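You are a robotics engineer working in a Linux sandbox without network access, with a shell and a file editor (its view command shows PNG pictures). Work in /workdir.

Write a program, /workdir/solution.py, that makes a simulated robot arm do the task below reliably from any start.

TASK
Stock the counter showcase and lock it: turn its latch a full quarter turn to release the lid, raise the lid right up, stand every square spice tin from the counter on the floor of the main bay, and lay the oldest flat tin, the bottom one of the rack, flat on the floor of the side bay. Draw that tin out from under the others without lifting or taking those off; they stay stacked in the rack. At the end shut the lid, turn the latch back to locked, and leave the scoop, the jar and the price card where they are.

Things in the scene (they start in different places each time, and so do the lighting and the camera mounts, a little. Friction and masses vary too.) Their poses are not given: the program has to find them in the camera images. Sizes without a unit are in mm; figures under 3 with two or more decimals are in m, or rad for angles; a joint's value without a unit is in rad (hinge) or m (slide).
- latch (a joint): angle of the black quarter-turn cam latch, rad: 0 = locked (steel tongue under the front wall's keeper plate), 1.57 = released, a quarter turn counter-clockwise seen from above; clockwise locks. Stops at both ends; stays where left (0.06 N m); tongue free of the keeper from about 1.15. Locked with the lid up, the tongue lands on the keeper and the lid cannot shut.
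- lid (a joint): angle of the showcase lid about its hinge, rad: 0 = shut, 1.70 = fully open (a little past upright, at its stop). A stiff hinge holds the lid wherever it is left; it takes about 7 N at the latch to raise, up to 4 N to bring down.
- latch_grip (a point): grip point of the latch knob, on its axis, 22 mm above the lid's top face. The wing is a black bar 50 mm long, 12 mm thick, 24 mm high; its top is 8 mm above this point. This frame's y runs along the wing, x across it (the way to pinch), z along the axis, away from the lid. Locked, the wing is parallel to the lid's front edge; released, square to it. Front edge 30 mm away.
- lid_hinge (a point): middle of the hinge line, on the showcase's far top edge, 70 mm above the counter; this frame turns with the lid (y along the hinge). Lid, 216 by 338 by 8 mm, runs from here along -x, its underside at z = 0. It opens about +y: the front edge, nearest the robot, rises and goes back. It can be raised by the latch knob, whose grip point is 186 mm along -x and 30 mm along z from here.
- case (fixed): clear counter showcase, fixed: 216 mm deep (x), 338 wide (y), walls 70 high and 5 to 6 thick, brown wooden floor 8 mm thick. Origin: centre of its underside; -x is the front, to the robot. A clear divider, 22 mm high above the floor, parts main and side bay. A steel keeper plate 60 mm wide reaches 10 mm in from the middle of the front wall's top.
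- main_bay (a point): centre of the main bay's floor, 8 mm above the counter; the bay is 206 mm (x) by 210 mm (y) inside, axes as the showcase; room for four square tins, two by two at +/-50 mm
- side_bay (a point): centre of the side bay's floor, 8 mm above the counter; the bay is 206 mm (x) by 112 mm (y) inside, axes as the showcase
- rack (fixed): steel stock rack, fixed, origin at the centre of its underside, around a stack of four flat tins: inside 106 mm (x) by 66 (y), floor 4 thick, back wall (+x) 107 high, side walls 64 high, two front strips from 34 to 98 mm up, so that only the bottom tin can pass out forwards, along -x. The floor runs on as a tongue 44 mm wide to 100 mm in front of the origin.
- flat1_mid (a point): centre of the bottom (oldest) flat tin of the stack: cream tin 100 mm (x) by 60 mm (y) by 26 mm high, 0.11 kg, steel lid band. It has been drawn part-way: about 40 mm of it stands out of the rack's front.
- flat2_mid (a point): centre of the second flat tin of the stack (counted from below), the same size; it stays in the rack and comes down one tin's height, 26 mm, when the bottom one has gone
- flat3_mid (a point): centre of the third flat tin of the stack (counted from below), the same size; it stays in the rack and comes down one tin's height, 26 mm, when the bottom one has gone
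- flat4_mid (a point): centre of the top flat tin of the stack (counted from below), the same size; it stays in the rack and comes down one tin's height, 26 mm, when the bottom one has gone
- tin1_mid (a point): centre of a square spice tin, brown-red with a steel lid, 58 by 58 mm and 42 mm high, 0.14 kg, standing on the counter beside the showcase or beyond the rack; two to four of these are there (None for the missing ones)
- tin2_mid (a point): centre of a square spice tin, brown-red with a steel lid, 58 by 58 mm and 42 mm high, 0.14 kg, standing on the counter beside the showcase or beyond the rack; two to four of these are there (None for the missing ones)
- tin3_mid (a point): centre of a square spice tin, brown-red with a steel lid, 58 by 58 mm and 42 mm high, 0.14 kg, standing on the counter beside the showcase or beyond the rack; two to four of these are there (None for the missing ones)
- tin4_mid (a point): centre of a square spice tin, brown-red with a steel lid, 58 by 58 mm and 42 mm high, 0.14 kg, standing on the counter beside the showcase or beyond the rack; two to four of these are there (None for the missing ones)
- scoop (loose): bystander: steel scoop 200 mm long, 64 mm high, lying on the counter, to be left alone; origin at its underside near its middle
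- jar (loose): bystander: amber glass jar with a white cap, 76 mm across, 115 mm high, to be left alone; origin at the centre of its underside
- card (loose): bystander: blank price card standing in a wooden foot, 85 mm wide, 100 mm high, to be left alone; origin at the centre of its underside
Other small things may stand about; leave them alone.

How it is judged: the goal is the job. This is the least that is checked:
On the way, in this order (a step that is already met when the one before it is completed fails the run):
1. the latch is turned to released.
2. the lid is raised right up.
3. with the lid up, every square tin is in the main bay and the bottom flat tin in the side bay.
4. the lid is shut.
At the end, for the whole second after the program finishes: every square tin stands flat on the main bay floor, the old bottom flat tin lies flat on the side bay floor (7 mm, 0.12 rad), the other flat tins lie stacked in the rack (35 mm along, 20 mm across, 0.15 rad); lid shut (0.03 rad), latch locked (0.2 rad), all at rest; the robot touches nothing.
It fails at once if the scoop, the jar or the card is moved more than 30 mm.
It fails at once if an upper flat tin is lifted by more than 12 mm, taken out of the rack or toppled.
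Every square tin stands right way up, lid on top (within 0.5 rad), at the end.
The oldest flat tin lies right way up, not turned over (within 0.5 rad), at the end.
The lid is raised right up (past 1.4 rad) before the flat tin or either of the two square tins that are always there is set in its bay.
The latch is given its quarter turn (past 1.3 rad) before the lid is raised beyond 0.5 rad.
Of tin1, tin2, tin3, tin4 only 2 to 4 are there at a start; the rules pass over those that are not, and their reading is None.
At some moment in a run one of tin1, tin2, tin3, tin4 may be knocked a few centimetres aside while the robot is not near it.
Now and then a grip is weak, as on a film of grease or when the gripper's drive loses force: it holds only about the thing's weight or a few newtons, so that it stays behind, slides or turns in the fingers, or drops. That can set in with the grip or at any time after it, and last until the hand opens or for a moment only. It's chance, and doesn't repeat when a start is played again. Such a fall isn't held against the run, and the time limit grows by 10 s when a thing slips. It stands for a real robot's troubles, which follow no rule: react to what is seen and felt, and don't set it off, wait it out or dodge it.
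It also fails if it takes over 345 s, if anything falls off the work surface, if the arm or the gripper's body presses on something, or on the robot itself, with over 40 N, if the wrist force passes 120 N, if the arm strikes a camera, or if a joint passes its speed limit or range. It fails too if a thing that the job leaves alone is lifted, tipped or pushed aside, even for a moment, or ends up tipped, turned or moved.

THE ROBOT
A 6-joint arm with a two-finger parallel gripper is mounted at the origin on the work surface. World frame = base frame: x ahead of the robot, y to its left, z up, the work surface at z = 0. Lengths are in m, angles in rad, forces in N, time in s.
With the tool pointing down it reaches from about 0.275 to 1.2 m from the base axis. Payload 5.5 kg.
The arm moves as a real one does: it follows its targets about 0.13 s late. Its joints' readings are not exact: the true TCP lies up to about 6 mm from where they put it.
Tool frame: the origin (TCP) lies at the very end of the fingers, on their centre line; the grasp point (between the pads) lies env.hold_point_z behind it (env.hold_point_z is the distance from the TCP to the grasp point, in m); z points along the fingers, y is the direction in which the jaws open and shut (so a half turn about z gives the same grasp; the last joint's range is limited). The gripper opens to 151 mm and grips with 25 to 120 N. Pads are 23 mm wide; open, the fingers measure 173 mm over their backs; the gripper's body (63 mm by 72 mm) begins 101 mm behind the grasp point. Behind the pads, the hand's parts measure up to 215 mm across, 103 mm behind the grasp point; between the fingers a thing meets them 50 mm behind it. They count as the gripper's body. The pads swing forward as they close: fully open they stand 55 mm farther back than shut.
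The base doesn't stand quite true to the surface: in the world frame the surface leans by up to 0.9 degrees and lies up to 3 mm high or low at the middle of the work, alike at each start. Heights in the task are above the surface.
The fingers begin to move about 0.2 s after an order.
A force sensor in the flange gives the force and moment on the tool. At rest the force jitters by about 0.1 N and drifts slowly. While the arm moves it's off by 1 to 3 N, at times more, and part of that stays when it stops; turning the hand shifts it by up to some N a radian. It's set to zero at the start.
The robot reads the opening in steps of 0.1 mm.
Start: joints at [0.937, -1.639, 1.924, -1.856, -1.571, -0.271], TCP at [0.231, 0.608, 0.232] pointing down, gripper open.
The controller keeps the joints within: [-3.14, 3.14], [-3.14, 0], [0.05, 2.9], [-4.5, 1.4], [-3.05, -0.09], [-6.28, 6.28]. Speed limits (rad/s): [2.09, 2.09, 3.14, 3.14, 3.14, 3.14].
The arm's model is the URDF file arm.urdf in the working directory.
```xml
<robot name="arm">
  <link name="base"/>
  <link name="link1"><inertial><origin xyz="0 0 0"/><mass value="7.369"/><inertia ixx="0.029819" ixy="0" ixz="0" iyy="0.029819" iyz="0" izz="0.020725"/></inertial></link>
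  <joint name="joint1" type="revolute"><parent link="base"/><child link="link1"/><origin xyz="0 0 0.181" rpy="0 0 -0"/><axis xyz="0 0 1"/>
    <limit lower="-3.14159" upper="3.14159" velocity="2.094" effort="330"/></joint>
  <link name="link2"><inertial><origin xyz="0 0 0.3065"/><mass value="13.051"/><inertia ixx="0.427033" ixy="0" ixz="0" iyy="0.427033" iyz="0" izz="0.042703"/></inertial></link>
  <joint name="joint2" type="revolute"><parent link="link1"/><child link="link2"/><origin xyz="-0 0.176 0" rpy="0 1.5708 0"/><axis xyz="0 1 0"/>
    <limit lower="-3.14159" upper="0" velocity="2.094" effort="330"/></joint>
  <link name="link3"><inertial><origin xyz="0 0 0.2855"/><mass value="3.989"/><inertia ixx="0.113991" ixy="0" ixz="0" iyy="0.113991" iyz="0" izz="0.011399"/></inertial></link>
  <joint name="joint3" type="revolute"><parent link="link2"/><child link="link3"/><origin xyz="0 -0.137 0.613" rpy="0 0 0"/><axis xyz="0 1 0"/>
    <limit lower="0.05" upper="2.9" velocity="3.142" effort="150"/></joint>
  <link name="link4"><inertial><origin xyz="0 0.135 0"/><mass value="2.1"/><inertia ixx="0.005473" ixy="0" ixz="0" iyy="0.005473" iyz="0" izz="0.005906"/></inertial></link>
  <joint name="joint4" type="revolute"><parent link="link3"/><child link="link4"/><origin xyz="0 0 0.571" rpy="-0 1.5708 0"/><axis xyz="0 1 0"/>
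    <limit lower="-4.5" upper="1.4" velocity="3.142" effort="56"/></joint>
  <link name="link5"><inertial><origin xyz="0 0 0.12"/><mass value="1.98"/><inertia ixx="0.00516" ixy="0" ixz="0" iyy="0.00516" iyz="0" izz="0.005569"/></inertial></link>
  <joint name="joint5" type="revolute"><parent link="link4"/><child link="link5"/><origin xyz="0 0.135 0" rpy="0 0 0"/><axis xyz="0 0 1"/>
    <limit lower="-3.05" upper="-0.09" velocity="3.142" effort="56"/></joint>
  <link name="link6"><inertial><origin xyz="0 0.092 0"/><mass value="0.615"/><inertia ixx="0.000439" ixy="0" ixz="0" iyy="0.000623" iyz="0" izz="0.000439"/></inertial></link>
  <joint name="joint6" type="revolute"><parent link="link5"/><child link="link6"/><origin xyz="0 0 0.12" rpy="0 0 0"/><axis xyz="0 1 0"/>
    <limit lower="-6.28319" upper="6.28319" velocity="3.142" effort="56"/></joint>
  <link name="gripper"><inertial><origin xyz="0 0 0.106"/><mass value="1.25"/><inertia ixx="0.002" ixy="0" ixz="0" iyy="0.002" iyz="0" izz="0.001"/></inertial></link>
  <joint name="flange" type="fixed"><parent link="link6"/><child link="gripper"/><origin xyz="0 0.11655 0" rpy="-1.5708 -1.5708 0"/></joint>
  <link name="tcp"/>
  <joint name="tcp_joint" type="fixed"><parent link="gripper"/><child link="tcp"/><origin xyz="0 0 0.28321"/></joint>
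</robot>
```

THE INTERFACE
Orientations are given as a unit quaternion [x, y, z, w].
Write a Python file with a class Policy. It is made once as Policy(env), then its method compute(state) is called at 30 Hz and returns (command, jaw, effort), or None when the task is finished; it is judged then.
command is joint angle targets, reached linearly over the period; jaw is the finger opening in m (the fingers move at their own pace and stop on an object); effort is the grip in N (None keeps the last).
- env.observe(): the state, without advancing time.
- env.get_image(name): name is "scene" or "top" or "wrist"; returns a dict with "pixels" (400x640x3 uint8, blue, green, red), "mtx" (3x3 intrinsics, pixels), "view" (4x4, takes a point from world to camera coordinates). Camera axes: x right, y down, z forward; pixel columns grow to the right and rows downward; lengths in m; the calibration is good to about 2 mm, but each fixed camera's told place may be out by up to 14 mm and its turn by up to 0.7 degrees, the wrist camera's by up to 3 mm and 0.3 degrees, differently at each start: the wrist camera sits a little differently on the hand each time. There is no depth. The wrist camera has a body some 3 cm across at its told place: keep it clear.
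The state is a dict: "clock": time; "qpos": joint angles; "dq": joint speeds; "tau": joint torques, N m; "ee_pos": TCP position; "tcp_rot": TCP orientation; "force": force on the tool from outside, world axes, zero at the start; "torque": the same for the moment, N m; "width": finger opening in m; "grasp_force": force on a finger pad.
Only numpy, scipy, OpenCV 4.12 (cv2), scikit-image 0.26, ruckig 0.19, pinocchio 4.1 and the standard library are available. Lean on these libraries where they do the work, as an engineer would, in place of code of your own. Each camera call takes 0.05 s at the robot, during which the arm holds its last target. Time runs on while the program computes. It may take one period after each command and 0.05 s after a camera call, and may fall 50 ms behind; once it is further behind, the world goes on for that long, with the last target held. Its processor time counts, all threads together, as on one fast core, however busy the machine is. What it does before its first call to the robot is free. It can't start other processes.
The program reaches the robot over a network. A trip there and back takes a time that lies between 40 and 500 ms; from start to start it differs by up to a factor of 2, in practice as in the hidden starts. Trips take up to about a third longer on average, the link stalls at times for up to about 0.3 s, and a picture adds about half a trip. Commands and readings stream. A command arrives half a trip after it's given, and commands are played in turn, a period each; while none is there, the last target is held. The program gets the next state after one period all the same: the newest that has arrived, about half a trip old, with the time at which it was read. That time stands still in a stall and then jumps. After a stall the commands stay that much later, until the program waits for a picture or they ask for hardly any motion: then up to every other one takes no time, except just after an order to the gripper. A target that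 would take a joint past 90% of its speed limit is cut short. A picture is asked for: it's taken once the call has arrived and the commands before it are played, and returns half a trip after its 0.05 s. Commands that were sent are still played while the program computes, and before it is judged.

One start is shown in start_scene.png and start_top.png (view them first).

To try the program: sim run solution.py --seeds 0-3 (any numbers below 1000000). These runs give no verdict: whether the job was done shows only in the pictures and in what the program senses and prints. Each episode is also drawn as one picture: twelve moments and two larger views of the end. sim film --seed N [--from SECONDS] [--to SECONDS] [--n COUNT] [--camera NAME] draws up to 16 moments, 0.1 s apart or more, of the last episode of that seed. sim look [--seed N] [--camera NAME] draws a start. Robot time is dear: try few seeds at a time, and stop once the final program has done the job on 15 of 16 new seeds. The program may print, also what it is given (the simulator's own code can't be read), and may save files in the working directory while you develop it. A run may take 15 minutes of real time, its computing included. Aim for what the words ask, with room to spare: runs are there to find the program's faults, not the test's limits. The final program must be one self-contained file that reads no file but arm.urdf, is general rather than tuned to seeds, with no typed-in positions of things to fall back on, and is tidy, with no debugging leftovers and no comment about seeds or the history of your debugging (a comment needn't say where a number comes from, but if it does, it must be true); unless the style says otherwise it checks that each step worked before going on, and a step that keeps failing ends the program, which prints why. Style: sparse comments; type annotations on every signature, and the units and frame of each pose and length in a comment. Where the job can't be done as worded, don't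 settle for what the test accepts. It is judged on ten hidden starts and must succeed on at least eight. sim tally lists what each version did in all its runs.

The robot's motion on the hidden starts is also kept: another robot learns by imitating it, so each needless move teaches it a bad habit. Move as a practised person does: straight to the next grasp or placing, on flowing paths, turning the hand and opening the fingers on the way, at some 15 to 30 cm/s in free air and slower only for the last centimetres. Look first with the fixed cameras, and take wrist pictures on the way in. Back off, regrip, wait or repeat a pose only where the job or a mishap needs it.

View /workdir/start_scene.png

View /workdir/start_top.png

```bash
cd /workdir; ls -la; sim --help; sim run --help; sim look --help; sim film --help; nproc; python3 -V
```

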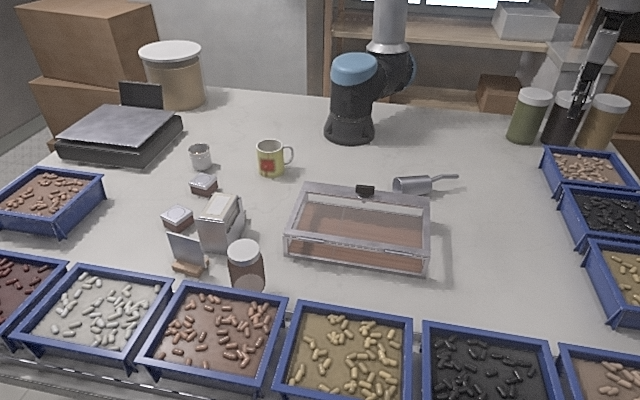

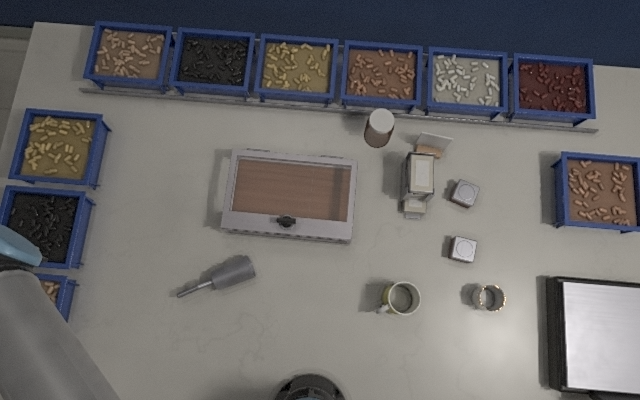

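```text
total 752
drwxr-xr-x  3 agent agent   4096 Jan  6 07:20 .
drwxr-xr-x 23 root  root    4096 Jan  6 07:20 ..
-rw-r--r--  1 agent agent   2863 Jan  1  1970 arm.urdf
drwxr-xr-x  2 agent agent   4096 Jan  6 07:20 pics
-rw-r--r--  1 agent agent 413054 Jan  1  1970 start_scene.png
-rw-r--r--  1 agent agent 338661 Jan  1  1970 start_top.png
usage: sim [-h] {run,look,film,tally} ...

positional arguments:
  {run,look,film,tally}

options:
  -h, --help            show this help message and exit
usage: sim run [-h] [--seeds SEEDS] [--film] program

positional arguments:
  program

options:
  -h, --help     show this help message and exit
  --seeds SEEDS
  --film
usage: sim look [-h] [--seed SEED] [--camera CAMERA]

options:
  -h, --help       show this help message and exit
  --seed SEED
  --camera CAMERA
usage: sim film [-h] [--seed SEED] [--from START] [--to STOP] [--n N]
                [--camera CAMERA]

options:
  -h, --help       show this help message and exit
  --seed SEED
  --from START
  --to STOP
  --n N
  --camera CAMERA
4
Python 3.13.15
```

```bash
cd /workdir; for s in 0 1 2 3 4 5; do sim look --seed $s --camera top; done; sim look --seed 0 --camera wrist; sim look --seed 0; ls -la pics; sim tally; python3 -c "import cv2,pinocchio,ruckig,scipy,skimage;print('ok')"; python3 -c "import matplotlib"
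```

```text
picture: /workdir/pics/look_1.png
picture: /workdir/pics/look_2.png
picture: /workdir/pics/look_3.png
picture: /workdir/pics/look_4.png
picture: /workdir/pics/look_5.png
picture: /workdir/pics/look_6.png
picture: /workdir/pics/look_7.png
picture: /workdir/pics/look_8.png
total 2752
drwxr-xr-x 2 agent agent   4096 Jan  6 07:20 .
drwxr-xr-x 3 agent agent   4096 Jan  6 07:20 ..
-rw-r--r-- 1 agent agent 335843 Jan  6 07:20 look_1.png
-rw-r--r-- 1 agent agent 338336 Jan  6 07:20 look_2.png
-rw-r--r-- 1 agent agent 345586 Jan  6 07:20 look_3.png
-rw-r--r-- 1 agent agent 341807 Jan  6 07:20 look_4.png
-rw-r--r-- 1 agent agent 340604 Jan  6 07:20 look_5.png
-rw-r--r-- 1 agent agent 344567 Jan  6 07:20 look_6.png
-rw-r--r-- 1 agent agent 328861 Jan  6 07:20 look_7.png
-rw-r--r-- 1 agent agent 415944 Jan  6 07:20 look_8.png
no runs yet
ok
Traceback (most recent call last):
  File "<string>", line 1, in <module>
    import matplotlib
ModuleNotFoundError: No module named 'matplotlib'
```

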